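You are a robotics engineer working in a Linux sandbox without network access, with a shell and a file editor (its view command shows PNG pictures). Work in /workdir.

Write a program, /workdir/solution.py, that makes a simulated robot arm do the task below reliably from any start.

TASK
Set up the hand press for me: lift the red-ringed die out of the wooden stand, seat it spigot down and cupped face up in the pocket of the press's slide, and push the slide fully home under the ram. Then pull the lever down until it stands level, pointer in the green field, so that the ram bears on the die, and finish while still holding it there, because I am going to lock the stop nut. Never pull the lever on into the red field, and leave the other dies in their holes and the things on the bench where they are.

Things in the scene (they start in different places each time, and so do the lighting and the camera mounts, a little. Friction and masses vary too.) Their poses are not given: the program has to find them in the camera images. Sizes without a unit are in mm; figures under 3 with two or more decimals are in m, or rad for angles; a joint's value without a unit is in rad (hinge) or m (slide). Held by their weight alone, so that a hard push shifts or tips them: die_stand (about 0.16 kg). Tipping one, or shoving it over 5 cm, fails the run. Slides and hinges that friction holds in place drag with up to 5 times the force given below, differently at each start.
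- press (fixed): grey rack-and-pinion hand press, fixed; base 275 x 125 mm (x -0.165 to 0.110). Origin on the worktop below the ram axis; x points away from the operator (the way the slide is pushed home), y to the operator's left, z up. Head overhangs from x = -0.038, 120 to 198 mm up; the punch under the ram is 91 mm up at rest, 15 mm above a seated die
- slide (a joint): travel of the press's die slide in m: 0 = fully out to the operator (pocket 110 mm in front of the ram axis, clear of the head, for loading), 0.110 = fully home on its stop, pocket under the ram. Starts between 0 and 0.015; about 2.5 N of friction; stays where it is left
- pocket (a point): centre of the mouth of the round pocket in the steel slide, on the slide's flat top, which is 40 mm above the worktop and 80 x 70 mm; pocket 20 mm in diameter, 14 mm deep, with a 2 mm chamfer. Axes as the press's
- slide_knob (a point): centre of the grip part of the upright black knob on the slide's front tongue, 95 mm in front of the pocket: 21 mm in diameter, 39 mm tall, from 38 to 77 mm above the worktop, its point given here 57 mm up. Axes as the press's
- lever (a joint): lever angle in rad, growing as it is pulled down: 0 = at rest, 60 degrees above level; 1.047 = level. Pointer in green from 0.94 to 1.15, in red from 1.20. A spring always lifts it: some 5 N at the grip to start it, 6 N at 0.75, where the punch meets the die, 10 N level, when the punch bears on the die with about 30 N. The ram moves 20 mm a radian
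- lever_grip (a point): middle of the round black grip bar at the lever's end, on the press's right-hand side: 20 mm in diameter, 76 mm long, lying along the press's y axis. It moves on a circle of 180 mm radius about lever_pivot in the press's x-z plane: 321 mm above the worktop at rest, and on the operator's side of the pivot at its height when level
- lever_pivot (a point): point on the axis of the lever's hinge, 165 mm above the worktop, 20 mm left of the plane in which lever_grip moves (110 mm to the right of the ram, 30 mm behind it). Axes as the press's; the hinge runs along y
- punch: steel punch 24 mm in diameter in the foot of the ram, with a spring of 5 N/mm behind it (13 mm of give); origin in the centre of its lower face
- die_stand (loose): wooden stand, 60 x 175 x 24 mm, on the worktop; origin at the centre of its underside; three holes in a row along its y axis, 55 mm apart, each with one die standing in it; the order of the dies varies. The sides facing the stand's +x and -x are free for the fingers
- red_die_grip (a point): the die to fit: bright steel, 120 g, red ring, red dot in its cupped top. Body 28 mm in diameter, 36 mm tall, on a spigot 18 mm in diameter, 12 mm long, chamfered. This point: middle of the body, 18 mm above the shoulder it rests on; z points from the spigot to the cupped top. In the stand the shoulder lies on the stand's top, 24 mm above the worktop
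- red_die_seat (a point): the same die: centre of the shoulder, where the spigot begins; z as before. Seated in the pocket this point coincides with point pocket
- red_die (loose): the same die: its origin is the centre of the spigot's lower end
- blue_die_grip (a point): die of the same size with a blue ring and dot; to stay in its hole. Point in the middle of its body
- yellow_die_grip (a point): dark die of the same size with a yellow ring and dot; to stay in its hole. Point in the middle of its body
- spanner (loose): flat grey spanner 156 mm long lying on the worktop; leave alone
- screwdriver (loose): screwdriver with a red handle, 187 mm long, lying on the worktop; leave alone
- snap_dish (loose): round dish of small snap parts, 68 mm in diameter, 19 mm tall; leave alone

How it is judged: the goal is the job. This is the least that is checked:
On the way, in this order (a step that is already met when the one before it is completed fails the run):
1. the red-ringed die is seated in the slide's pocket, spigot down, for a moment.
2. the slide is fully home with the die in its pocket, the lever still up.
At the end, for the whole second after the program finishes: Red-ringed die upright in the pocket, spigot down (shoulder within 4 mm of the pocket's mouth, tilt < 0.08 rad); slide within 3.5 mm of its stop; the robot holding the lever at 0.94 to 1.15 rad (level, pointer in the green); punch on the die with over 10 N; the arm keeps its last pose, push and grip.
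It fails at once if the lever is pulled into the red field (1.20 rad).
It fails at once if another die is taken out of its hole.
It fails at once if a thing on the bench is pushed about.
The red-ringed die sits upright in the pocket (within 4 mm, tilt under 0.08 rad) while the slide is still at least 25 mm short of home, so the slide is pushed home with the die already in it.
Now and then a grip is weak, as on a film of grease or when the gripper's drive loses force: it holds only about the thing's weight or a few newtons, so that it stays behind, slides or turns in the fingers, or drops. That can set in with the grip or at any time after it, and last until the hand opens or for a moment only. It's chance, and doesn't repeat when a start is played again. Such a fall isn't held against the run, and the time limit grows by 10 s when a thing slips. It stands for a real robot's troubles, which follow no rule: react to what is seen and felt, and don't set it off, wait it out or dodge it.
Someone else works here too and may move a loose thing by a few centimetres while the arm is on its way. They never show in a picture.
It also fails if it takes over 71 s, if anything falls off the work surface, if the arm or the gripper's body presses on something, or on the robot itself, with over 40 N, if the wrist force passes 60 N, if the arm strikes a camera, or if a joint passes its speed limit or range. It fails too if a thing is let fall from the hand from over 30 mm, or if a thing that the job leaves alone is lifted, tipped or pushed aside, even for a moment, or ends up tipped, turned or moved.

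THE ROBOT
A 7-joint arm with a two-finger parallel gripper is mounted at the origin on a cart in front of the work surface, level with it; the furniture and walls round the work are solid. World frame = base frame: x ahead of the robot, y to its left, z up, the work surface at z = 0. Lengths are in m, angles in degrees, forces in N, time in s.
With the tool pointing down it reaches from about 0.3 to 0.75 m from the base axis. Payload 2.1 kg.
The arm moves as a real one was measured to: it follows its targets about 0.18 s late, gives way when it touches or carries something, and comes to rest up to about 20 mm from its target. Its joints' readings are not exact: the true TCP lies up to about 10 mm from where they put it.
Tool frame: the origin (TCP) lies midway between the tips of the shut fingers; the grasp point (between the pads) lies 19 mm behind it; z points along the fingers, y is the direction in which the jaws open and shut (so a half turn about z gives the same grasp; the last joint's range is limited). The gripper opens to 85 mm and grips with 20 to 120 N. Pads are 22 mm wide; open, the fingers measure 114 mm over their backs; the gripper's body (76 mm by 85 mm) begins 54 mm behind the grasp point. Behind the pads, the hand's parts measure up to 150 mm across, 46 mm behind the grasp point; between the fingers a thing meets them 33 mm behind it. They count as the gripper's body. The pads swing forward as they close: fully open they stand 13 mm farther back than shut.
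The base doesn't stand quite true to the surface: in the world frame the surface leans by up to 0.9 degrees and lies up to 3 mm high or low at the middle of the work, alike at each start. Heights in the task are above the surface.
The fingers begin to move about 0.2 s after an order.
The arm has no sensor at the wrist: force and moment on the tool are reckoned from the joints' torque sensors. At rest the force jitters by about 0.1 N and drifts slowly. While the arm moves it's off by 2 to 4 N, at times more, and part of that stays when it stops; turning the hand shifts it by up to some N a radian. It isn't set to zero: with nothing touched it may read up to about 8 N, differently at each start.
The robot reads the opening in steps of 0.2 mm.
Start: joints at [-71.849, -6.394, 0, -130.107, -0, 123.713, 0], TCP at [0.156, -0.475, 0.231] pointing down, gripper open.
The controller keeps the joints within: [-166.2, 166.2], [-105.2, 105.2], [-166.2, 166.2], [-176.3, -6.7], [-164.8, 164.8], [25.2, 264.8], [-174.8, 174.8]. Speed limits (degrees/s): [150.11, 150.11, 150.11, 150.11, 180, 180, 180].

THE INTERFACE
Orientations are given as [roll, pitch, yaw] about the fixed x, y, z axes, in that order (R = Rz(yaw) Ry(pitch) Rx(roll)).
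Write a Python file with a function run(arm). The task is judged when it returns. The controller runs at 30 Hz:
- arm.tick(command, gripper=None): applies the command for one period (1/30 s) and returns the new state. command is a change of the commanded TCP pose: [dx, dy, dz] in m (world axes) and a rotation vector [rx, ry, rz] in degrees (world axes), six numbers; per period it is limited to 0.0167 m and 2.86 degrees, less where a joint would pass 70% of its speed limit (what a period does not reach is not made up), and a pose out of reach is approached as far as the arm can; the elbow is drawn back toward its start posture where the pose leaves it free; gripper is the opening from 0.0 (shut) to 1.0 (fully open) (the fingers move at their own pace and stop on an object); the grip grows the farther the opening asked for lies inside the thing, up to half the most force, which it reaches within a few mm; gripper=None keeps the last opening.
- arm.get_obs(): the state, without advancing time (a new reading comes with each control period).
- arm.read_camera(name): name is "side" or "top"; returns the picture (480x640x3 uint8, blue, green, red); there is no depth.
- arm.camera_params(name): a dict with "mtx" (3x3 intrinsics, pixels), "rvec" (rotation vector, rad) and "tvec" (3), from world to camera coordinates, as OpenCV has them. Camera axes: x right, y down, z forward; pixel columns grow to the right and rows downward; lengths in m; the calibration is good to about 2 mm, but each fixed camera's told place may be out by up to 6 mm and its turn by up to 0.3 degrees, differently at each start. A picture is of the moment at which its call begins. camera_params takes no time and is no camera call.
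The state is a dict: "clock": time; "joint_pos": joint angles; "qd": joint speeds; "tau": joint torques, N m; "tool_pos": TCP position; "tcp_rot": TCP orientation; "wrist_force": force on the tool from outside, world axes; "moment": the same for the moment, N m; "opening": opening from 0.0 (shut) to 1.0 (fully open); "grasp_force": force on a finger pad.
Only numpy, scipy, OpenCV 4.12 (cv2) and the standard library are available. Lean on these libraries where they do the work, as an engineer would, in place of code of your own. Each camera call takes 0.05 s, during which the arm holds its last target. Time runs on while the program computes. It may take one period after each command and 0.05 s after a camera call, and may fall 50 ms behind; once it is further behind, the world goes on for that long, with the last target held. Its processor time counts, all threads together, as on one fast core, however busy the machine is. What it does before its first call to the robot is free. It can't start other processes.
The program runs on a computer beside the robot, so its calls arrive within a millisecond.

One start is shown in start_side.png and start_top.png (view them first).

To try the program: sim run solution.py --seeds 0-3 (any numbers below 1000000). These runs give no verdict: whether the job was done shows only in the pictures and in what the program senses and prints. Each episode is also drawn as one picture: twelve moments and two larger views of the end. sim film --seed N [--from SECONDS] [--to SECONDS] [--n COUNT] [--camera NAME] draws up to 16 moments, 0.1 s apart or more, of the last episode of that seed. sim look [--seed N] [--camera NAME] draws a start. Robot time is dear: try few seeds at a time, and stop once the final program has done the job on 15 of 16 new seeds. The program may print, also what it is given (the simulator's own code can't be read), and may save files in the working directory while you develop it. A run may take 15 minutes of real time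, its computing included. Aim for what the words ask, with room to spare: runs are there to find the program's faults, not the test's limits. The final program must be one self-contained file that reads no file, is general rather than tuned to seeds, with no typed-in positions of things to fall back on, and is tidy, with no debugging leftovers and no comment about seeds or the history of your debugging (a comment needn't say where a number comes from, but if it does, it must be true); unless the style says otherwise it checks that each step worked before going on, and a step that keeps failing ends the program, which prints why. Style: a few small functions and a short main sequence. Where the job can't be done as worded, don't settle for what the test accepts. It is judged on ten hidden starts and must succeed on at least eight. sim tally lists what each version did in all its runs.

```bash
cd /workdir; ls -la; sim --help; nproc; python3 -V
```

View /workdir/start_side.png

View /workdir/start_top.png

```text
total 784
drwxr-xr-x  3 agent agent   4096 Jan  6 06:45 .
drwxr-xr-x 23 root  root    4096 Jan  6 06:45 ..
drwxr-xr-x  2 agent agent   4096 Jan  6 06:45 pics
-rw-r--r--  1 agent agent 363245 Jan  1  1970 start_side.png
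-rw-r--r--  1 agent agent 425603 Jan  1  1970 start_top.png
usage: sim [-h] {run,look,film,tally} ...

positional arguments:
  {run,look,film,tally}

options:
  -h, --help            show this help message and exit
4
Python 3.13.15
```

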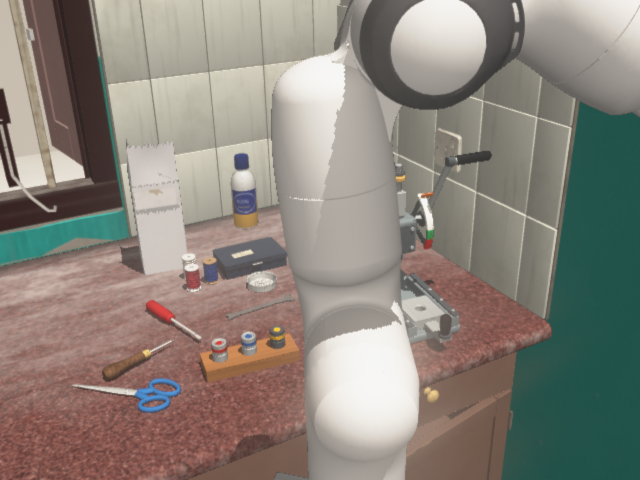

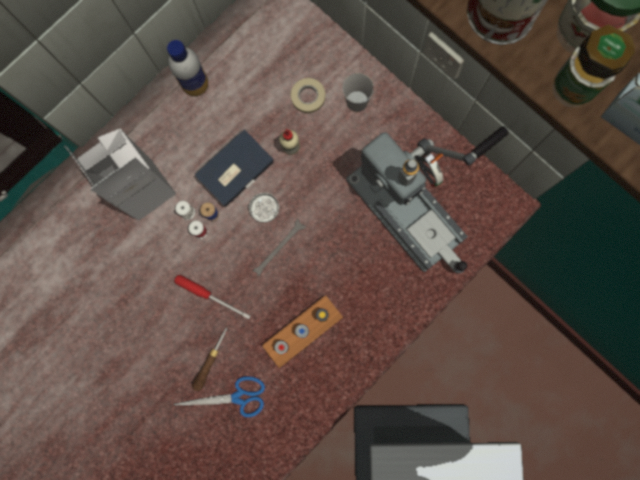

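```bash
cd /workdir; for c in run look film tally; do sim $c -h; done; ls pics; for s in 1 2 3 4 5 6; do sim look --seed $s; done; ls pics; python3 -c "import cv2,scipy,numpy;print(cv2.__version__,scipy.__version__,numpy.__version__)"; pip list 2>/dev/null
```

```text
usage: sim run [-h] [--seeds SEEDS] [--film] program

positional arguments:
  program

options:
  -h, --help     show this help message and exit
  --seeds SEEDS
  --film
usage: sim look [-h] [--seed SEED] [--camera CAMERA]

options:
  -h, --help       show this help message and exit
  --seed SEED
  --camera CAMERA
usage: sim film [-h] [--seed SEED] [--from START] [--to STOP] [--n N]
                [--camera CAMERA]

options:
  -h, --help       show this help message and exit
  --seed SEED
  --from START
  --to STOP
  --n N
  --camera CAMERA
usage: sim tally [-h] [program]

positional arguments:
  program

options:
  -h, --help  show this help message and exit
picture: /workdir/pics/look_1.png
picture: /workdir/pics/look_2.png
picture: /workdir/pics/look_3.png
picture: /workdir/pics/look_4.png
picture: /workdir/pics/look_5.png
picture: /workdir/pics/look_6.png
look_1.png
look_2.png
look_3.png
look_4.png
look_5.png
look_6.png
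4.12.0 1.16.1 2.3.5
```

View /workdir/pics/look_1.png

View /workdir/pics/look_2.png

View /workdir/pics/look_3.png

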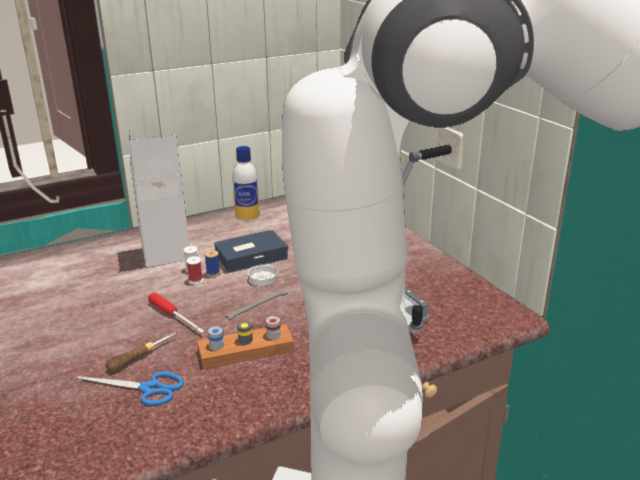

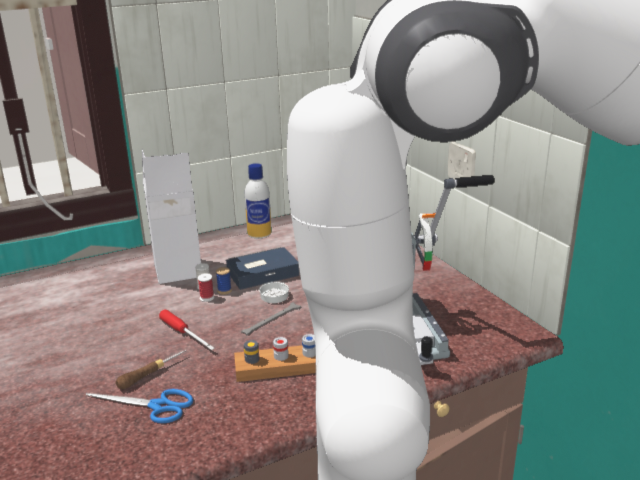

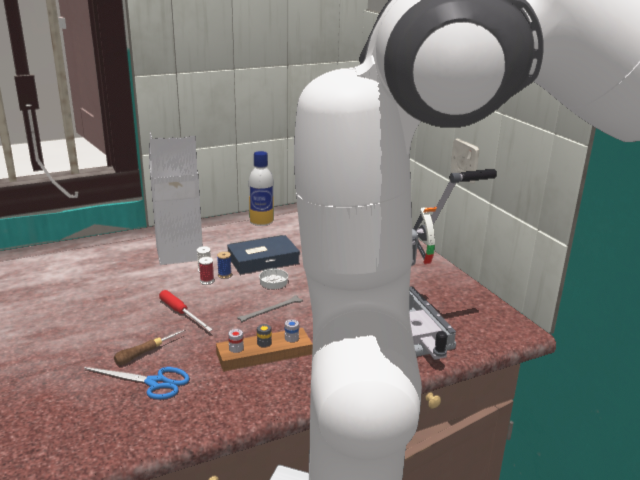

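```bash
cd /workdir; mkdir -p data; for s in $(seq 1 24); do sim look --seed $s --camera top >/dev/null; ls pics | grep -E "look_${s}[._]" | tr '\n' ' '; done
cat > probe.py <<'E'
import numpy as np, cv2, pickle, time
def run(arm):
    o=arm.get_obs(); print(o)
    d={}
    for n in ("side","top"):
        p=arm.camera_params(n); print(n,p)
        R=cv2.Rodrigues(np.array(p['rvec'],float))[0]; print(-R.T@np.ravel(p['tvec']),R)
        d[n]=(p,arm.read_camera(n),arm.read_camera(n))
    pickle.dump(d,open('data/probe_%d.pkl'%time.time(),'wb'))
E
sim run probe.py --seeds 1-2; ls data pics
```

```text
look_1.png look_2.png look_3.png look_4.png look_5.png look_6.png look_7.png look_8.png look_9.png look_10.png look_11.png look_12.png look_13.png look_14.png look_15.png look_16.png look_17.png look_18.png look_19.png look_20.png look_21.png look_22.png look_23.png look_24.png seed 1: ran (1.5 s)
  peaks (forces smoothed over 0.04 s; joint_speed as a share of its limit): {'wrist_N': 0.06, 'joint_speed': 0.0}
  printed:
    {'clock': 0.0, 'joint_pos': array([-7.18488845e+01, -6.30039922e+00,  1.25142097e-03, -1.30181153e+02,
            3.99629835e-06,  1.23704563e+02, -3.41545502e-05]), 'qd': array([-0.0481848 ,  0.03046248,  0.05452733,  0.08180777,  0.03826973,
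            0.02088409, -0.00612605]), 'tau': array([ 1.31495699e-01, -2.77180830e+01, -2.57534061e-03,  2.27910961e+01,
            7.00278980e-01,  2.25152765e+00,  2.42377458e-02]), 'tool_pos': array([ 0.15553809, -0.47440161,  0.22990021]), 'tcp_rot': array([ 1.79999866e+02,  1.76190432e-01, -7.18476091e+01]), 'wrist_force': array([-0.2143106 , -2.53413523, -0.64406878]), 'moment': array([-0.01509868,  0.00085989, -0.01584492]), 'grasp_force': 0.0, 'opening': 1.0010538641686182}
    side {'mtx': array([[671.17388073,   0.        , 321.42398121],
           [  0.        , 671.17388073, 234.30515215],
           [  0.        ,   0.        ,   1.        ]]), 'rvec': array([ 1.69591893, -1.26751945,  0.79196382]), 'tvec': array([0.03943902, 0.4269208 , 0.85437397])}
    [-0.56975767 -0.12999969  0.75647073] [[ 0.28468198 -0.95861887 -0.00245804]
     [-0.41809034 -0.12185246 -0.90019578]
     [ 0.86264514  0.2572972  -0.43547849]]
    top {'mtx': array([[671.92226935,   0.        , 322.01084213],
           [  0.        , 671.92226935, 228.2970786 ],
           [  0.        ,   0.        ,   1.        ]]), 'rvec': array([ 2.12314863, -2.16348456,  0.17393789]), 'tvec': array([0.24103279, 0.57178479, 1.41610313])}
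    [0.35014684 0.24172477 1.48638792] [[-0.01920386 -0.9998033   0.00495739]
     [-0.98775346  0.01820408 -0.15495714]
     [ 0.15483641 -0.00787245 -0.98790876]]
seed 2: ran (1.5 s)
  peaks (forces smoothed over 0.04 s; joint_speed as a share of its limit): {'wrist_N': 0.06, 'joint_speed': 0.0}
  printed:
    {'clock': 0.0, 'joint_pos': array([-7.18487653e+01, -6.30039619e+00,  1.30838070e-03, -1.30181073e+02,
           -9.23574317e-05,  1.23704635e+02,  2.48669675e-05]), 'qd': array([ 0.02801699,  0.05104522,  0.02974414, -0.00042927,  0.03190143,
           -0.00543818, -0.02207253]), 'tau': array([ -0.31439631, -28.39982108,  -0.43790024,  24.13814482,
             0.51043723,   2.64315532,   0.03780414]), 'tool_pos': array([ 0.15553953, -0.47440212,  0.22990092]), 'tcp_rot': array([ 1.79999780e+02,  1.76042517e-01, -7.18474389e+01]), 'wrist_force': array([-0.13291484, -0.04297989, -2.34135814]), 'moment': array([ 0.03791506, -0.17952872, -0.00033831]), 'grasp_force': 0.0, 'opening': 1.0010538641686182}
    side {'mtx': array([[671.17388073,   0.        , 321.42398121],
           [  0.        , 671.17388073, 234.30515215],
           [  0.        ,   0.        ,   1.        ]]), 'rvec': array([ 1.67436958, -1.22918175,  0.78126507]), 'tvec': array([0.05773371, 0.45198478, 0.8332837 ])}
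    [-0.56460374 -0.13505851  0.75164284] [[ 0.30914681 -0.9508888  -0.01545135]
     [-0.38967874 -0.1118357  -0.91413525]
     [ 0.86751296  0.28862306 -0.4051148 ]]
    top {'mtx': array([[671.92226935,   0.        , 322.01084213],
           [  0.        , 671.92226935, 228.2970786 ],
           [  0.        ,   0.        ,   1.        ]]), 'rvec': array([ 2.0959634 , -2.15891805,  0.182971  ]), 'tvec': array([0.25399947, 0.58835602, 1.43263786])}
    [0.33597667 0.23423665 1.51505203] [[-0.02899665 -0.99955717 -0.00668251]
     [-0.98417576  0.0297183  -0.17468512]
     [ 0.17480635  0.00151148 -0.98460167]]
2 run
data:
probe_1799218229.pkl
probe_1799218230.pkl

pics:
look_1.png
look_10.png
look_11.png
look_12.png
look_13.png
look_14.png
look_15.png
look_16.png
look_17.png
look_18.png
look_19.png
look_2.png
look_20.png
look_21.png
look_22.png
look_23.png
look_24.png
look_25.png
look_26.png
look_27.png
look_28.png
look_29.png
look_3.png
look_30.png
look_4.png
look_5.png
look_6.png
look_7.png
look_8.png
look_9.png
```

```bash
cd /workdir; python3 -c "
import cv2,numpy as np
ims=[cv2.imread(f'pics/look_{i}.png')[80:400,230:560] for i in range(7,31)]
cv2.imwrite('data/m.png',np.vstack([np.hstack(ims[i*6:i*6+6]) for i in range(4)]))
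import pickle,glob
d=pickle.load(open(sorted(glob.glob('data/probe*'))[0],'rb'))
a=d['top'][1];b=d['top'][2];print(np.std(a.astype(float)-b), np.std(a.astype(float)-cv2.imread('pics/look_7.png')))
cv2.imwrite('data/z.png',cv2.resize(a[100:380,240:540],None,fx=4,fy=4,interpolation=cv2.INTER_CUBIC))
"
```

View /workdir/data/m.png

View /workdir/data/z.png

```text
1.6043883625066948 28.363643624789262
```

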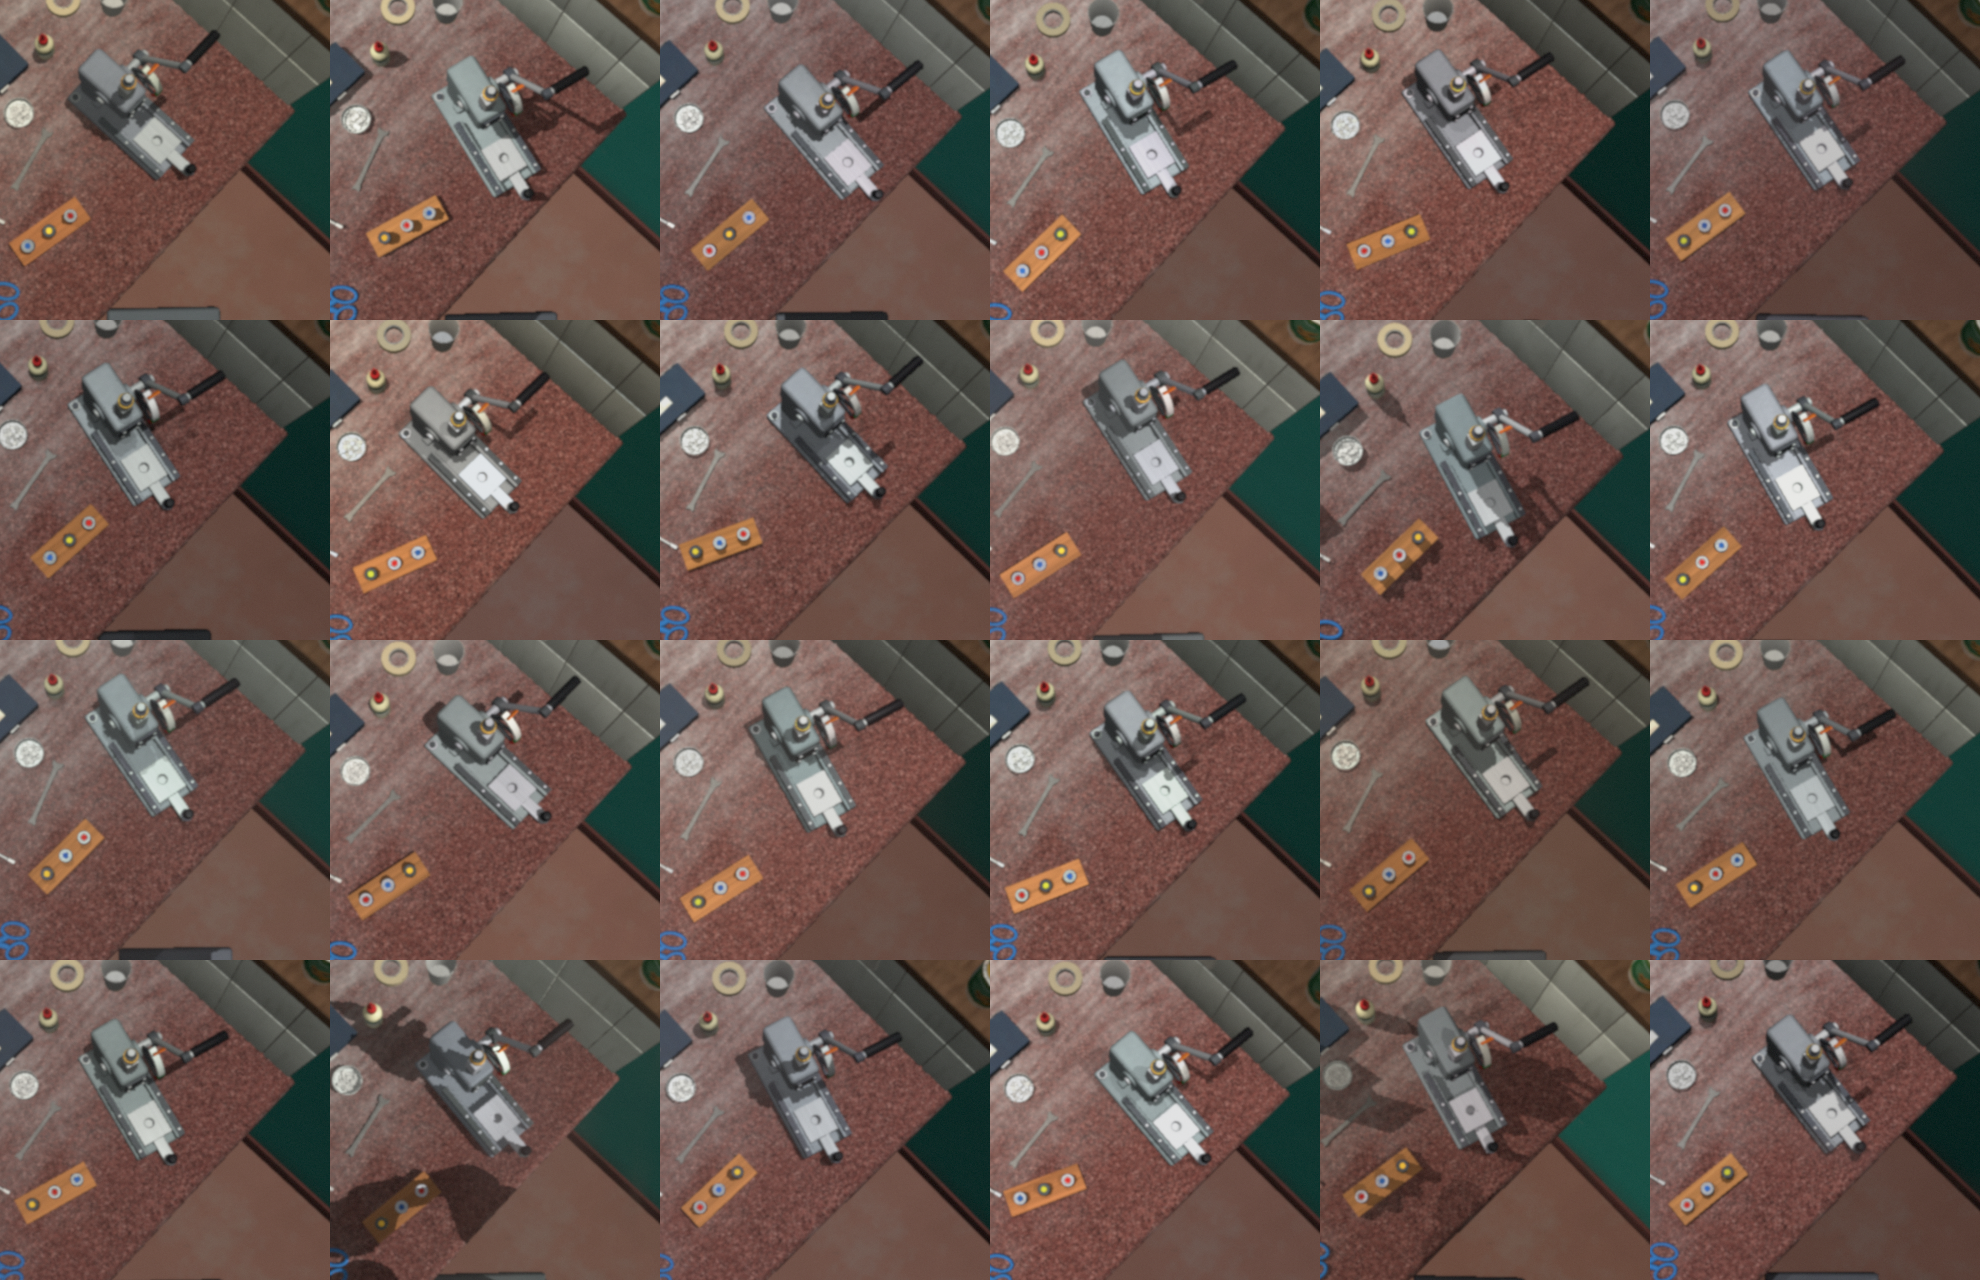

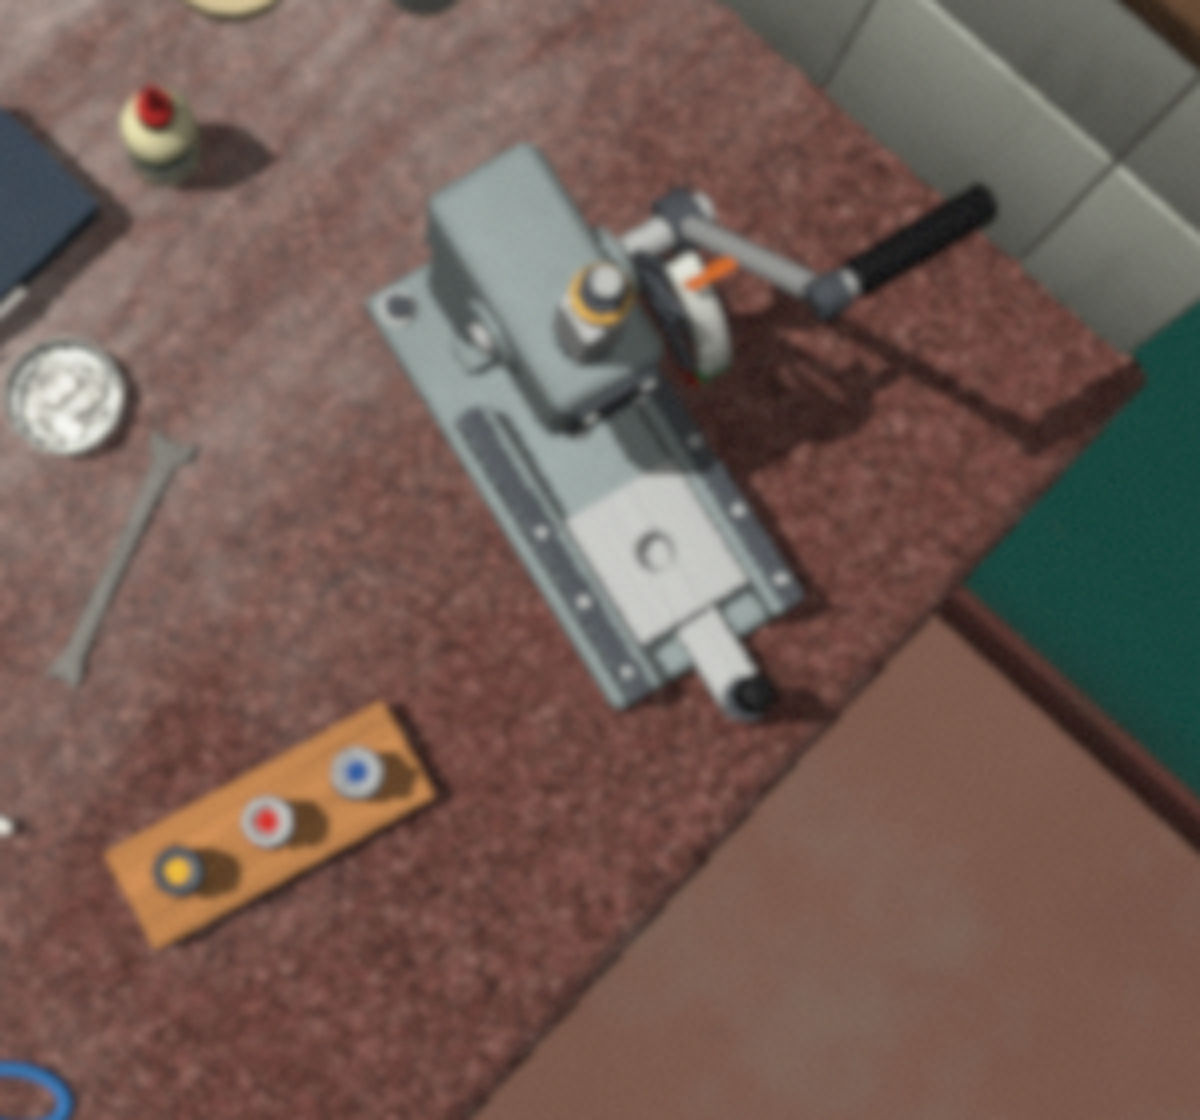

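```bash
cd /workdir; cat > dev.py <<'E'
import cv2,numpy as np,pickle,glob
def ray(p,uv,z):
    R=cv2.Rodrigues(np.array(p['rvec'],float))[0]; C=-R.T@p['tvec']
    d=R.T@np.linalg.inv(p['mtx'])@[uv[0],uv[1],1]; return C+d*(z-C[2])/d[2]
def proj(p,X): return cv2.projectPoints(np.asarray(X,float).reshape(-1,3),p['rvec'],p['tvec'],p['mtx'],None)[0].reshape(-1,2)
def rect(p,im,o,yaw,z,xr,yr,res):
    xs=np.arange(xr[0],xr[1],res);ys=np.arange(yr[1],yr[0],-res)
    X,Y=np.meshgrid(xs,ys);c,s=np.cos(yaw),np.sin(yaw)
    P=np.stack([o[0]+c*X-s*Y,o[1]+s*X+c*Y,0*X+z],-1)
    R=cv2.Rodrigues(np.array(p['rvec'],float))[0]
    q=(P@R.T+p['tvec'])@p['mtx'].T;uv=(q[...,:2]/q[...,2:]).astype('f4')
    return cv2.remap(im,uv,None,cv2.INTER_CUBIC)
E
python3 -c "
from dev import *
d=pickle.load(open(sorted(glob.glob('data/probe*'))[0],'rb'))
p,a,b=d['top']; a=cv2.addWeighted(a,.5,b,.5,0)
f=lambda u,v,z: ray(p,((u+.5)/4-.5+240,(v+.5)/4-.5+100),z)
P=f(657,551,.04);K=f(750,693,.077);print(P,K,np.linalg.norm((P-K)[:2]));yaw=np.arctan2(*(P-K)[1::-1]);print(np.degrees(yaw))
c,s=np.cos(yaw),np.sin(yaw);L=lambda X:np.round(np.array([[c,s],[-s,c]])@(X-P)[:2]*1000,1)
for n,u,v,z in [('gripend',990,197,.321),('gripstart',858,276,.321),('hub',828,293,.321),('piv',683,218,.165),('ram',606,280,.26),('base',368,300,.02),('base',620,710,.02),('base',805,595,.02),('head',432,205,.198),('head',528,143,.198),('head',560,410,.198),('die',267,820,.06),('die',178,872,.06),('die',357,772,.06)]: print(n,L(f(u,v,z)),f(u,v,z))
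r=rect(p,a,P,yaw,.04,(-.15,.25),(-.12,.12),.00033)
for x in range(-150,250,50): cv2.line(r,(int((x+150)/.33),0),(int((x+150)/.33),20),(0,255,255))
cv2.imwrite('data/z.png',r)
"
```

View /workdir/data/z.png

```text
[0.57188464 0.05523579 0.04      ] [0.4873562  0.01376993 0.077     ] 0.09415134268103875
26.130494367058812
gripend [  47.5 -165. ] [ 0.68718449 -0.07197727  0.321     ]
gripstart [ 43.3 -92.8] [ 0.65160202 -0.0089806   0.321     ]
hub [ 42.7 -76.7] [0.64401348 0.00522229 0.321     ]
piv [135.8 -74.6] [0.7267049  0.04809005 0.165     ]
ram [107.2  -3. ] [0.6694741  0.09981088 0.26      ]
base [206.6  72. ] [0.72563348 0.2108817  0.02      ]
base [-67.1  58.2] [0.48600892 0.07791764 0.02      ]
base [-58.9 -64.8] [ 0.54758886 -0.02890332  0.02      ]
head [194.9  42.9] [0.7279303  0.17960574 0.198     ]
head [200.9 -15.8] [0.75917372 0.12951695 0.198     ]
head [71.  36.6] [0.61955351 0.11933658 0.198     ]
die [-32.2 260.6] [0.42824198 0.27501761 0.06      ]
die [-34.5 315.8] [0.40183826 0.32352532 0.06      ]
die [-32.  205.6] [0.45263722 0.22572983 0.06      ]
```

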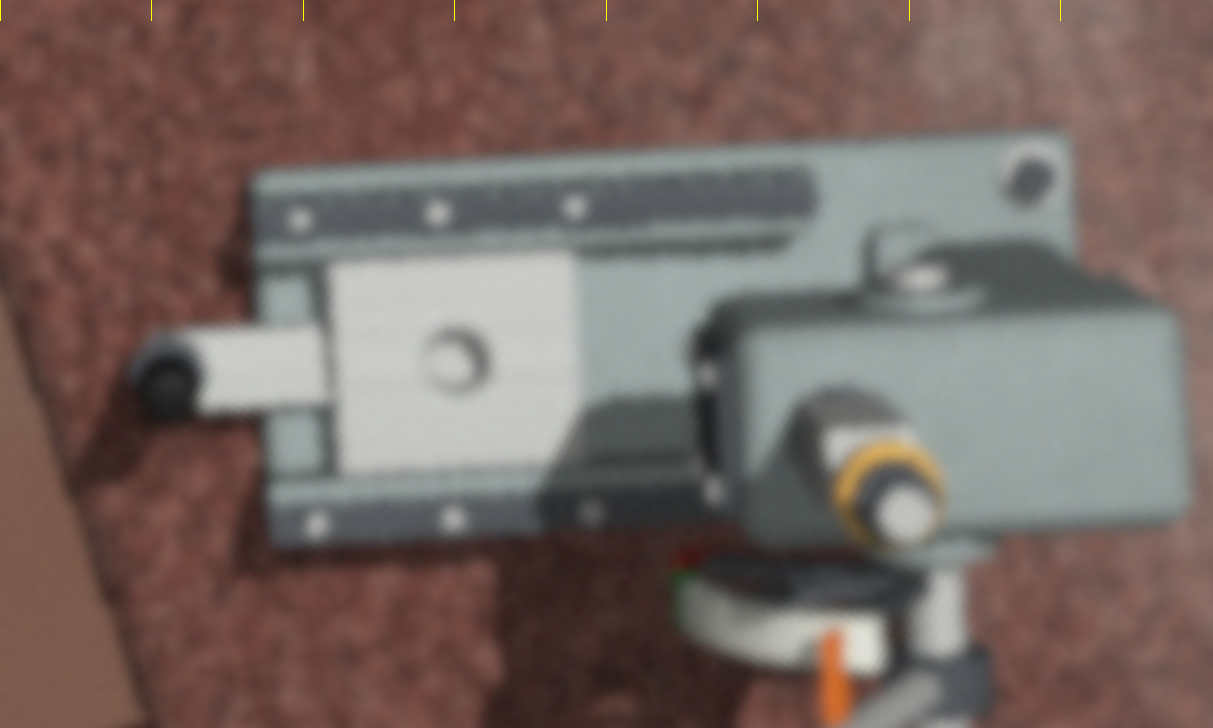

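```bash
cd /workdir; for s in $(seq 25 60); do sim look --seed $s --camera top >/dev/null; done
cat > vis.py <<'E'
import itertools
import cv2
import numpy as np
from scipy import ndimage, optimize
from scipy.spatial.transform import Rotation

UP = np.array([0.0, 0.0, 1.0])
SLIDE_TOP, SLIDE_TRAVEL, KNOB_AHEAD = 0.040, 0.110, 0.095
STAND_TOP, DIE_PITCH, DIE_HEIGHT, SPIGOT = 0.024, 0.055, 0.036, 0.012
DOT_HEIGHT = 0.036


class Failure(Exception):
    """A step that could not be done."""


def heading(yaw):
    return np.array([np.cos(yaw), np.sin(yaw), 0.0])


def turned(points, yaw):
    c, s = np.cos(yaw), np.sin(yaw)
    return np.asarray(points, float) @ np.array([[c, s, 0], [-s, c, 0], [0, 0, 1]])


class Camera:
    def __init__(self, params):
        self.mtx = np.asarray(params["mtx"], float)
        self.rot = Rotation.from_rotvec(np.ravel(params["rvec"])).as_matrix()
        self.place = -self.rot.T @ np.ravel(params["tvec"])

    def pixels(self, points):
        p = (np.asarray(points) - self.place) @ (self.mtx @ self.rot).T
        return p[..., :2] / p[..., 2:]

    def point(self, pixel, z):
        ray = np.linalg.solve(self.mtx @ self.rot, [pixel[0], pixel[1], 1.0])
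        return self.place + ray * (z - self.place[2]) / ray[2]

    def sample(self, channel, points):
        uv = self.pixels(points)
        return ndimage.map_coordinates(channel, [uv[..., 1], uv[..., 0]], order=1, mode="nearest")


def channels(image):
    """Log brightness and opponent colours, all little affected by shadows."""
    b, g, r = cv2.split(np.log(image.astype(np.float32) + 12))
    return {"light": (b + g + r) / 3, "red": r - g, "blue": b - r, "yellow": g - b}


def edge(start, end, inward, count=24):
    """Points just inside and just outside a straight edge."""
    line = np.linspace(start, end, count)
    step = 0.002 * np.array([*inward, 0.0])
    return np.stack([line + step, line - step])


def rough_press(cam, ch):
    """Slide a grey footprint over a plan view of the red worktop."""
    cell = 0.005
    xs, ys = np.arange(0.15, 1.05, cell), np.arange(-0.6, 0.6, cell)
    plan = np.stack(np.meshgrid(xs, ys, [0.03], indexing="ij"), -1)[:, :, 0]
    grey = np.clip((0.13 - cam.sample(ch["red"], plan)) / 0.1, 0, 1).astype(np.float32)
    span = np.arange(-42, 43) * cell
    patch = np.stack(np.meshgrid(span, span, [0.0], indexing="ij"), -1)[:, :, 0]
    found = []
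    for yaw in np.radians(np.arange(-60, 91, 4)):
        x, y, _ = np.moveaxis(turned(patch, -yaw), -1, 0)
        body = (abs(x + 0.0275) < 0.1375) & (abs(y) < 0.0625)
        rim = (abs(x + 0.0275) < 0.1675) & (abs(y) < 0.0925) & ~body & ((y > 0.03) | ((x < -0.07) & (abs(y) > 0.03)))
        template = (body / body.sum() - rim / rim.sum()).astype(np.float32)
        _, score, _, (j, i) = cv2.minMaxLoc(cv2.matchTemplate(grey, template, cv2.TM_CCORR))
        found.append((score, xs[i + 42], ys[j + 42], yaw))
    return max(found)


def find_press(cam, image):
    ch = channels(image)
    score, *guess = rough_press(cam, ch)
    base = np.hstack([edge((-0.16, 0.0625, 0.014), (0.10, 0.0625, 0.014), (0, -1), 60),
                      edge((-0.16, -0.0625, 0.022), (-0.07, -0.0625, 0.022), (0, 1)),
                      edge((-0.165, 0.02, 0.014), (-0.165, 0.06, 0.014), (1, 0), 10),
                      edge((-0.165, -0.02, 0.014), (-0.165, -0.06, 0.014), (1, 0), 10),
                      edge((0.11, 0.04, 0.02), (0.11, 0.06, 0.02), (-1, 0), 6)])
    top = np.hstack([edge((-0.036, s * 0.035, SLIDE_TOP), (0.036, s * 0.035, SLIDE_TOP), (0, -s)) for s in (-1, 1)]
                    + [edge((s * 0.04, -0.031, SLIDE_TOP), (s * 0.04, 0.031, SLIDE_TOP), (-s, 0)) for s in (-1, 1)])

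    def contrast(channel, model, x, y, yaw):
        inside, outside = cam.sample(channel, turned(model, yaw) + (x, y, 0))
        return np.tanh((inside - outside) / 0.3).mean()

    def polish(cost, start, steps):
        simplex = np.vstack([start, start + np.diag(steps)])
        return optimize.minimize(cost, start, method="Nelder-Mead",
                                 options={"initial_simplex": simplex, "xatol": 1e-4, "fatol": 1e-4})

    red = cv2.GaussianBlur(ch["red"], (0, 0), 2)
    pose = polish(lambda p: contrast(red, base, *p), np.array(guess), [0.005, 0.005, 0.03]).x
    pose = polish(lambda p: contrast(ch["red"], base, *p), pose, [0.002, 0.002, 0.01]).x
    ram, yaw = np.array([pose[0], pose[1], 0.0]), pose[2]
    tries = [ram + turned((x, y, 0), yaw) for x in np.arange(-0.116, -0.088, 0.002) for y in (-0.002, 0, 0.002)]
    start = max(tries, key=lambda p: contrast(ch["light"], top, p[0], p[1], yaw))
    fit = polish(lambda p: -contrast(ch["light"], top, *p, yaw), start[:2], [0.001, 0.001])
    return ram, yaw, np.array([*fit.x, SLIDE_TOP]), (score, -fit.fun, contrast(ch["red"], base, *pose))


def dot_map(channel):
    """Response to a die's dot: a small spot of colour within a ring without it."""
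    ring = np.zeros((11, 11), np.uint8)
    cv2.circle(ring, (5, 5), 5, 1)
    smooth = cv2.GaussianBlur(channel, (0, 0), 1.0)
    return smooth - cv2.filter2D(smooth, -1, ring / ring.sum()), smooth - cv2.dilate(smooth, ring)


def dots(cam, channel, z, count=8):
    """The strongest dots as (strength, place at height z)."""
    mean, strict = dot_map(channel)
    rows, cols = np.nonzero((strict == cv2.dilate(strict, np.ones((7, 7)))) & (strict > 0.08))
    found = []
    for k in np.argsort(-strict[rows, cols])[:count]:
        v, u = rows[k], cols[k]
        if min(u, v) < 4: continue
        spot = mean[v - 4:v + 5, u - 4:u + 5]
        dv, du = ndimage.center_of_mass(np.maximum(spot - 0.4 * mean[v, u], 0))
        found.append((strict[v, u], cam.point((u - 4 + du, v - 4 + dv), z)))
    return found


def find_stand(cam, image):
    ch = channels(image)
    rows = []
    for trio in itertools.product(*(dots(cam, ch[c], STAND_TOP + DOT_HEIGHT, 12) for c in ("red", "blue", "yellow"))):
        a, b, c = sorted((p for _, p in trio), key=lambda p: p[1])
        misfit = np.linalg.norm(a + c - 2 * b) + abs(np.linalg.norm(c - a) - 2 * DIE_PITCH)
        if misfit < 0.012:
            rows.append((sum(s for s, _ in trio), trio[0][1], np.arctan2(*(c - a)[1::-1]), [s for s,_ in trio], misfit))
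    return max(rows, key=lambda r: r[0]) if rows else None
E
cat > tv.py <<'E'
from vis import *
import pickle,glob,time
p=pickle.load(open(sorted(glob.glob('data/probe*'))[0],'rb'))['top'][0]; cam=Camera(p)
T=[]
for i in range(7,67):
    im=cv2.imread(f'pics/look_{i}.png');t=time.time()
    ram,yaw,P,sc=find_press(cam,im);st=find_stand(cam,im)
    print(i-6,np.round(ram[:2],3),round(np.degrees(yaw),1),np.round(turned(P-ram,-yaw)[:2]*1e3,1),np.round(sc,2),st and (np.round(st[1][:2],3),round(np.degrees(st[2])),np.round(st[3],2),round(st[4]*1e3,1)),round(time.time()-t,2))
    c=cam.pixels(P).round().astype(int);z=cv2.resize(im[c[1]-28:c[1]+28,c[0]-28:c[0]+28],None,fx=3.5,fy=3.5,interpolation=cv2.INTER_CUBIC)
    for q in [(0,0,0),(.04,.035,0),(-.04,.035,0),(.04,-.035,0),(-.04,-.035,0)]:
        u=(cam.pixels(P+turned(q,yaw))-c+28+.5)*3.5-.5; cv2.circle(z,tuple(u.round().astype(int)),1,(0,0,255),-1)
    T.append(z)
cv2.imwrite('data/m.png',np.vstack([np.hstack(T[i*10:i*10+10]) for i in range(6)]))
E
python3 tv.py
```

View /workdir/data/m.png

```text
1 [0.685 0.167] 45.4 [-104.2   -1.7] [ 0.94  0.53 -0.54] (array([0.449, 0.289]), 123, array([0.78, 0.57, 0.58], dtype=float32), np.float64(2.5)) 0.2
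2 [0.659 0.106] 29.3 [-99.8  -0.7] [ 0.94  0.57 -0.63] (array([0.428, 0.275]), 118, array([0.76, 0.55, 0.61], dtype=float32), np.float64(0.5)) 0.17
3 [0.646 0.092] 37.8 [-107.9   -0.9] [ 0.94  0.49 -0.61] (array([0.375, 0.335]), 128, array([0.78, 0.61, 0.56], dtype=float32), np.float64(0.5)) 0.18
4 [0.667 0.132] 29.1 [-98.8  -1.7] [ 0.95  0.48 -0.62] (array([0.372, 0.33 ]), 132, array([0.86, 0.66, 0.59], dtype=float32), np.float64(2.9)) 0.15
5 [0.676 0.149] 32.1 [-108.5   -1.3] [ 0.95  0.65 -0.59] (array([0.375, 0.346]), 111, array([0.77, 0.61, 0.67], dtype=float32), np.float64(0.9)) 0.16
6 [0.673 0.111] 31.7 [-94.5  -1.5] [ 0.96  0.62 -0.57] (array([0.46 , 0.278]), 125, array([0.71, 0.53, 0.63], dtype=float32), np.float64(1.3)) 0.21
7 [0.686 0.177] 31.2 [-103.9   -1.8] [ 0.97  0.53 -0.58] (array([0.475, 0.248]), 130, array([0.82, 0.66, 0.65], dtype=float32), np.float64(2.5)) 0.24
8 [0.645 0.171] 42.5 [-96.   -1.9] [ 0.95  0.62 -0.63] (array([0.39 , 0.302]), 113, array([0.81, 0.56, 0.54], dtype=float32), np.float64(1.5)) 0.16
9 [0.681 0.084] 40.4 [-97.8  -1. ] [ 0.96  0.66 -0.62] (array([0.452, 0.26 ]), 108, array([0.8 , 0.63, 0.69], dtype=float32), np.float64(0.6)) 0.21
10 [0.697 0.124] 30.0 [-102.5   -1.4] [ 0.95  0.55 -0.61] (array([0.36 , 0.381]), 121, array([0.69, 0.52, 0.59], dtype=float32), np.float64(1.1)) 0.18
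11 [0.612 0.115] 26.1 [-106.3   -1.8] [ 0.95  0.57 -0.6 ] (array([0.407, 0.27 ]), 132, array([0.74, 0.65, 0.57], dtype=float32), np.float64(2.0)) 0.22
12 [0.645 0.165] 27.5 [-104.2   -1.3] [ 0.96  0.5  -0.61] (array([0.393, 0.329]), 130, array([0.78, 0.66, 0.62], dtype=float32), np.float64(1.0)) 0.22
13 [0.705 0.137] 31.9 [-107.1   -1.2] [ 0.96  0.6  -0.51] (array([0.488, 0.258]), 133, array([0.72, 0.58, 0.55], dtype=float32), np.float64(2.8)) 0.21
14 [0.664 0.107] 44.4 [-98.5  -1.8] [ 0.96  0.57 -0.57] (array([0.357, 0.364]), 122, array([0.78, 0.56, 0.59], dtype=float32), np.float64(2.6)) 0.18
15 [0.672 0.136] 27.4 [-99.5  -1.3] [ 0.96  0.6  -0.54] (array([0.409, 0.263]), 121, array([0.73, 0.5 , 0.52], dtype=float32), np.float64(2.5)) 0.21
16 [0.672 0.108] 32.6 [-99.4  -1.2] [ 0.96  0.57 -0.61] (array([0.367, 0.373]), 110, array([0.78, 0.69, 0.64], dtype=float32), np.float64(0.7)) 0.17
17 [0.697 0.088] 34.2 [-104.1   -1.8] [ 0.94  0.61 -0.55] (array([0.444, 0.249]), 129, array([0.76, 0.54, 0.59], dtype=float32), np.float64(2.8)) 0.15
18 [0.656 0.127] 27.8 [-94.   -0.9] [ 0.96  0.53 -0.6 ] (array([0.41, 0.3 ]), 122, array([0.77, 0.5 , 0.55], dtype=float32), np.float64(1.0)) 0.16
19 [0.655 0.161] 28.0 [-104.5   -0.9] [ 0.96  0.6  -0.63] (array([0.415, 0.323]), 118, array([0.69, 0.56, 0.61], dtype=float32), np.float64(0.4)) 0.15
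20 [0.654 0.136] 37.1 [-103.5   -1.8] [ 0.95  0.65 -0.47] (array([0.415, 0.244]), 127, array([0.62, 0.48, 0.57], dtype=float32), np.float64(0.8)) 0.15
21 [0.659 0.142] 25.9 [-100.2   -1.7] [ 0.95  0.5  -0.51] (array([0.383, 0.355]), 132, array([0.67, 0.55, 0.58], dtype=float32), np.float64(1.3)) 0.18
22 [0.633 0.093] 37.7 [-102.1   -1.2] [ 0.94  0.6  -0.7 ] (array([0.439, 0.273]), 109, array([0.79, 0.6 , 0.63], dtype=float32), np.float64(0.4)) 0.21
23 [0.68  0.152] 26.4 [-100.1   -1.2] [ 0.94  0.72 -0.57] (array([0.406, 0.352]), 125, array([0.77, 0.53, 0.64], dtype=float32), np.float64(1.2)) 0.16
24 [0.663 0.097] 35.6 [-99.5  -0.9] [ 0.96  0.67 -0.55] (array([0.388, 0.362]), 127, array([0.67, 0.7 , 0.66], dtype=float32), np.float64(2.0)) 0.21
25 [0.645 0.097] 31.9 [-110.2   -1.8] [ 0.97  0.47 -0.5 ] (array([0.399, 0.356]), 111, array([0.68, 0.47, 0.61], dtype=float32), np.float64(0.8)) 0.17
26 [0.655 0.104] 39.9 [-97.1  -1. ] [ 0.96  0.58 -0.63] (array([0.433, 0.27 ]), 123, array([0.73, 0.55, 0.61], dtype=float32), np.float64(1.9)) 0.15
27 [0.685 0.122] 30.7 [-95.2  -1.4] [ 0.95  0.6  -0.59] (array([0.416, 0.337]), 115, array([0.83, 0.57, 0.61], dtype=float32), np.float64(2.1)) 0.27
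28 [0.683 0.174] 28.0 [-107.2   -1.7] [ 0.97  0.69 -0.57] (array([0.392, 0.348]), 123, array([0.8 , 0.62, 0.6 ], dtype=float32), np.float64(2.9)) 0.27
29 [0.615 0.118] 30.9 [-107.5   -1.3] [ 0.95  0.68 -0.63] (array([0.376, 0.241]), 109, array([0.85, 0.59, 0.63], dtype=float32), np.float64(0.9)) 0.27
30 [0.653 0.108] 36.4 [-97.4  -1.9] [ 0.97  0.67 -0.56] (array([0.465, 0.237]), 118, array([0.7 , 0.52, 0.62], dtype=float32), np.float64(1.5)) 0.26
31 [0.686 0.097] 34.9 [-98.1  -1.7] [ 0.97  0.61 -0.59] (array([0.343, 0.324]), 134, array([0.81, 0.62, 0.55], dtype=float32), np.float64(1.2)) 0.27
32 [0.637 0.14 ] 32.2 [-99.5  -1.8] [ 0.96  0.45 -0.66] (array([0.431, 0.347]), 130, array([0.8, 0.6, 0.7], dtype=float32), np.float64(1.3)) 0.29
33 [0.632 0.11 ] 31.2 [-99.6  -1.7] [ 0.97  0.47 -0.6 ] (array([0.394, 0.255]), 114, array([0.8 , 0.61, 0.64], dtype=float32), np.float64(0.7)) 0.29
34 [0.651 0.153] 40.1 [-101.7   -1.1] [ 0.96  0.6  -0.51] (array([0.437, 0.328]), 123, array([0.69, 0.48, 0.55], dtype=float32), np.float64(1.7)) 0.26
35 [0.647 0.121] 44.0 [-107.4   -1.3] [ 0.97  0.4  -0.58] (array([0.372, 0.307]), 129, array([0.72, 0.47, 0.58], dtype=float32), np.float64(1.0)) 0.27
36 [0.625 0.097] 34.2 [-97.3  -1.8] [ 0.95  0.67 -0.61] (array([0.39, 0.29]), 115, array([0.74, 0.57, 0.59], dtype=float32), np.float64(1.7)) 0.27
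37 [0.66  0.127] 38.4 [-103.    -1.4] [ 0.95  0.4  -0.62] (array([0.415, 0.284]), 112, array([0.85, 0.61, 0.62], dtype=float32), np.float64(2.0)) 0.22
38 [0.64  0.087] 38.4 [-92.7  -1.6] [ 0.95  0.58 -0.59] (array([0.333, 0.369]), 120, array([0.72, 0.56, 0.66], dtype=float32), np.float64(2.1)) 0.18
39 [0.677 0.109] 32.5 [-100.7   -0.6] [ 0.97  0.58 -0.63] (array([0.398, 0.302]), 134, array([0.82, 0.58, 0.61], dtype=float32), np.float64(1.4)) 0.17
40 [0.661 0.111] 25.7 [-96.7  -1.2] [ 0.94  0.67 -0.58] (array([0.421, 0.286]), 122, array([0.83, 0.54, 0.56], dtype=float32), np.float64(2.7)) 0.16
41 [0.663 0.143] 41.7 [-95.5  -1.6] [ 0.95  0.57 -0.56] (array([0.398, 0.258]), 117, array([0.69, 0.57, 0.57], dtype=float32), np.float64(1.9)) 0.17
42 [0.652 0.118] 38.0 [-107.    -1.3] [ 0.95  0.65 -0.57] (array([0.437, 0.28 ]), 110, array([0.67, 0.49, 0.64], dtype=float32), np.float64(2.8)) 0.16
43 [0.682 0.084] 43.3 [-101.2   -1. ] [ 0.97  0.52 -0.64] (array([0.368, 0.363]), 120, array([0.84, 0.68, 0.57], dtype=float32), np.float64(0.5)) 0.19
44 [0.638 0.089] 45.5 [-106.3   -1.1] [ 0.95  0.63 -0.59] (array([0.393, 0.31 ]), 127, array([0.71, 0.63, 0.6 ], dtype=float32), np.float64(1.1)) 0.17
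45 [0.65 0.13] 42.4 [-101.6   -1.2] [ 0.95  0.37 -0.57] (array([0.379, 0.376]), 119, array([0.74, 0.64, 0.62], dtype=float32), np.float64(1.8)) 0.15
46 [0.698 0.072] 39.1 [-94.5  -1.4] [ 0.97  0.69 -0.57] (array([0.391, 0.298]), 122, array([0.77, 0.65, 0.58], dtype=float32), np.float64(2.2)) 0.15
47 [0.686 0.126] 29.8 [-92.5  -1.5] [ 0.94  0.64 -0.55] (array([0.398, 0.264]), 123, array([0.82, 0.65, 0.62], dtype=float32), np.float64(2.3)) 0.16
48 [0.64  0.128] 40.6 [-99.   -1.4] [ 0.95  0.66 -0.62] (array([0.446, 0.26 ]), 129, array([0.83, 0.62, 0.56], dtype=float32), np.float64(1.2)) 0.15
49 [0.643 0.114] 36.3 [-99.7  -1.6] [ 0.97  0.64 -0.58] (array([0.373, 0.318]), 120, array([0.76, 0.6 , 0.61], dtype=float32), np.float64(1.9)) 0.16
50 [0.672 0.141] 44.0 [-105.    -0.6] [ 0.96  0.61 -0.61] (array([0.435, 0.222]), 118, array([0.71, 0.63, 0.57], dtype=float32), np.float64(0.9)) 0.15
51 [0.697 0.124] 29.1 [-97.6  -1.4] [ 0.96  0.59 -0.64] (array([0.402, 0.352]), 118, array([0.87, 0.62, 0.58], dtype=float32), np.float64(3.7)) 0.16
52 [0.666 0.135] 26.5 [-100.6   -1.4] [ 0.95  0.67 -0.54] (array([0.455, 0.251]), 115, array([0.8 , 0.54, 0.56], dtype=float32), np.float64(2.1)) 0.15
53 [0.633 0.115] 43.2 [-106.5   -1.8] [ 0.96  0.63 -0.6 ] (array([0.383, 0.347]), 133, array([0.76, 0.52, 0.63], dtype=float32), np.float64(2.7)) 0.15
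54 [0.639 0.13 ] 36.8 [-107.5   -1.2] [ 0.95  0.62 -0.56] (array([0.363, 0.361]), 132, array([0.79, 0.53, 0.55], dtype=float32), np.float64(1.6)) 0.14
55 [0.683 0.171] 31.5 [-100.9   -2.2] [ 0.96  0.74 -0.59] (array([0.44 , 0.281]), 111, array([0.81, 0.61, 0.58], dtype=float32), np.float64(2.4)) 0.15
56 [0.672 0.097] 41.4 [-100.9   -1.3] [ 0.95  0.66 -0.59] (array([0.415, 0.273]), 125, array([0.68, 0.56, 0.68], dtype=float32), np.float64(0.6)) 0.13
57 [0.649 0.099] 32.5 [-102.1   -1.3] [ 0.96  0.53 -0.64] (array([0.363, 0.282]), 116, array([0.8 , 0.65, 0.67], dtype=float32), np.float64(0.9)) 0.14
58 [0.659 0.177] 29.3 [-97.3  -1.8] [ 0.94  0.54 -0.52] (array([0.364, 0.363]), 122, array([0.72, 0.47, 0.52], dtype=float32), np.float64(1.6)) 0.13
59 [0.652 0.168] 33.9 [-106.2   -1.5] [ 0.95  0.55 -0.6 ] (array([0.389, 0.233]), 112, array([0.78, 0.66, 0.63], dtype=float32), np.float64(0.9)) 0.14
60 [0.651 0.063] 44.9 [-94.4  -1.1] [ 0.96  0.59 -0.52] (array([0.389, 0.375]), 118, array([0.69, 0.48, 0.55], dtype=float32), np.float64(3.8)) 0.13
```

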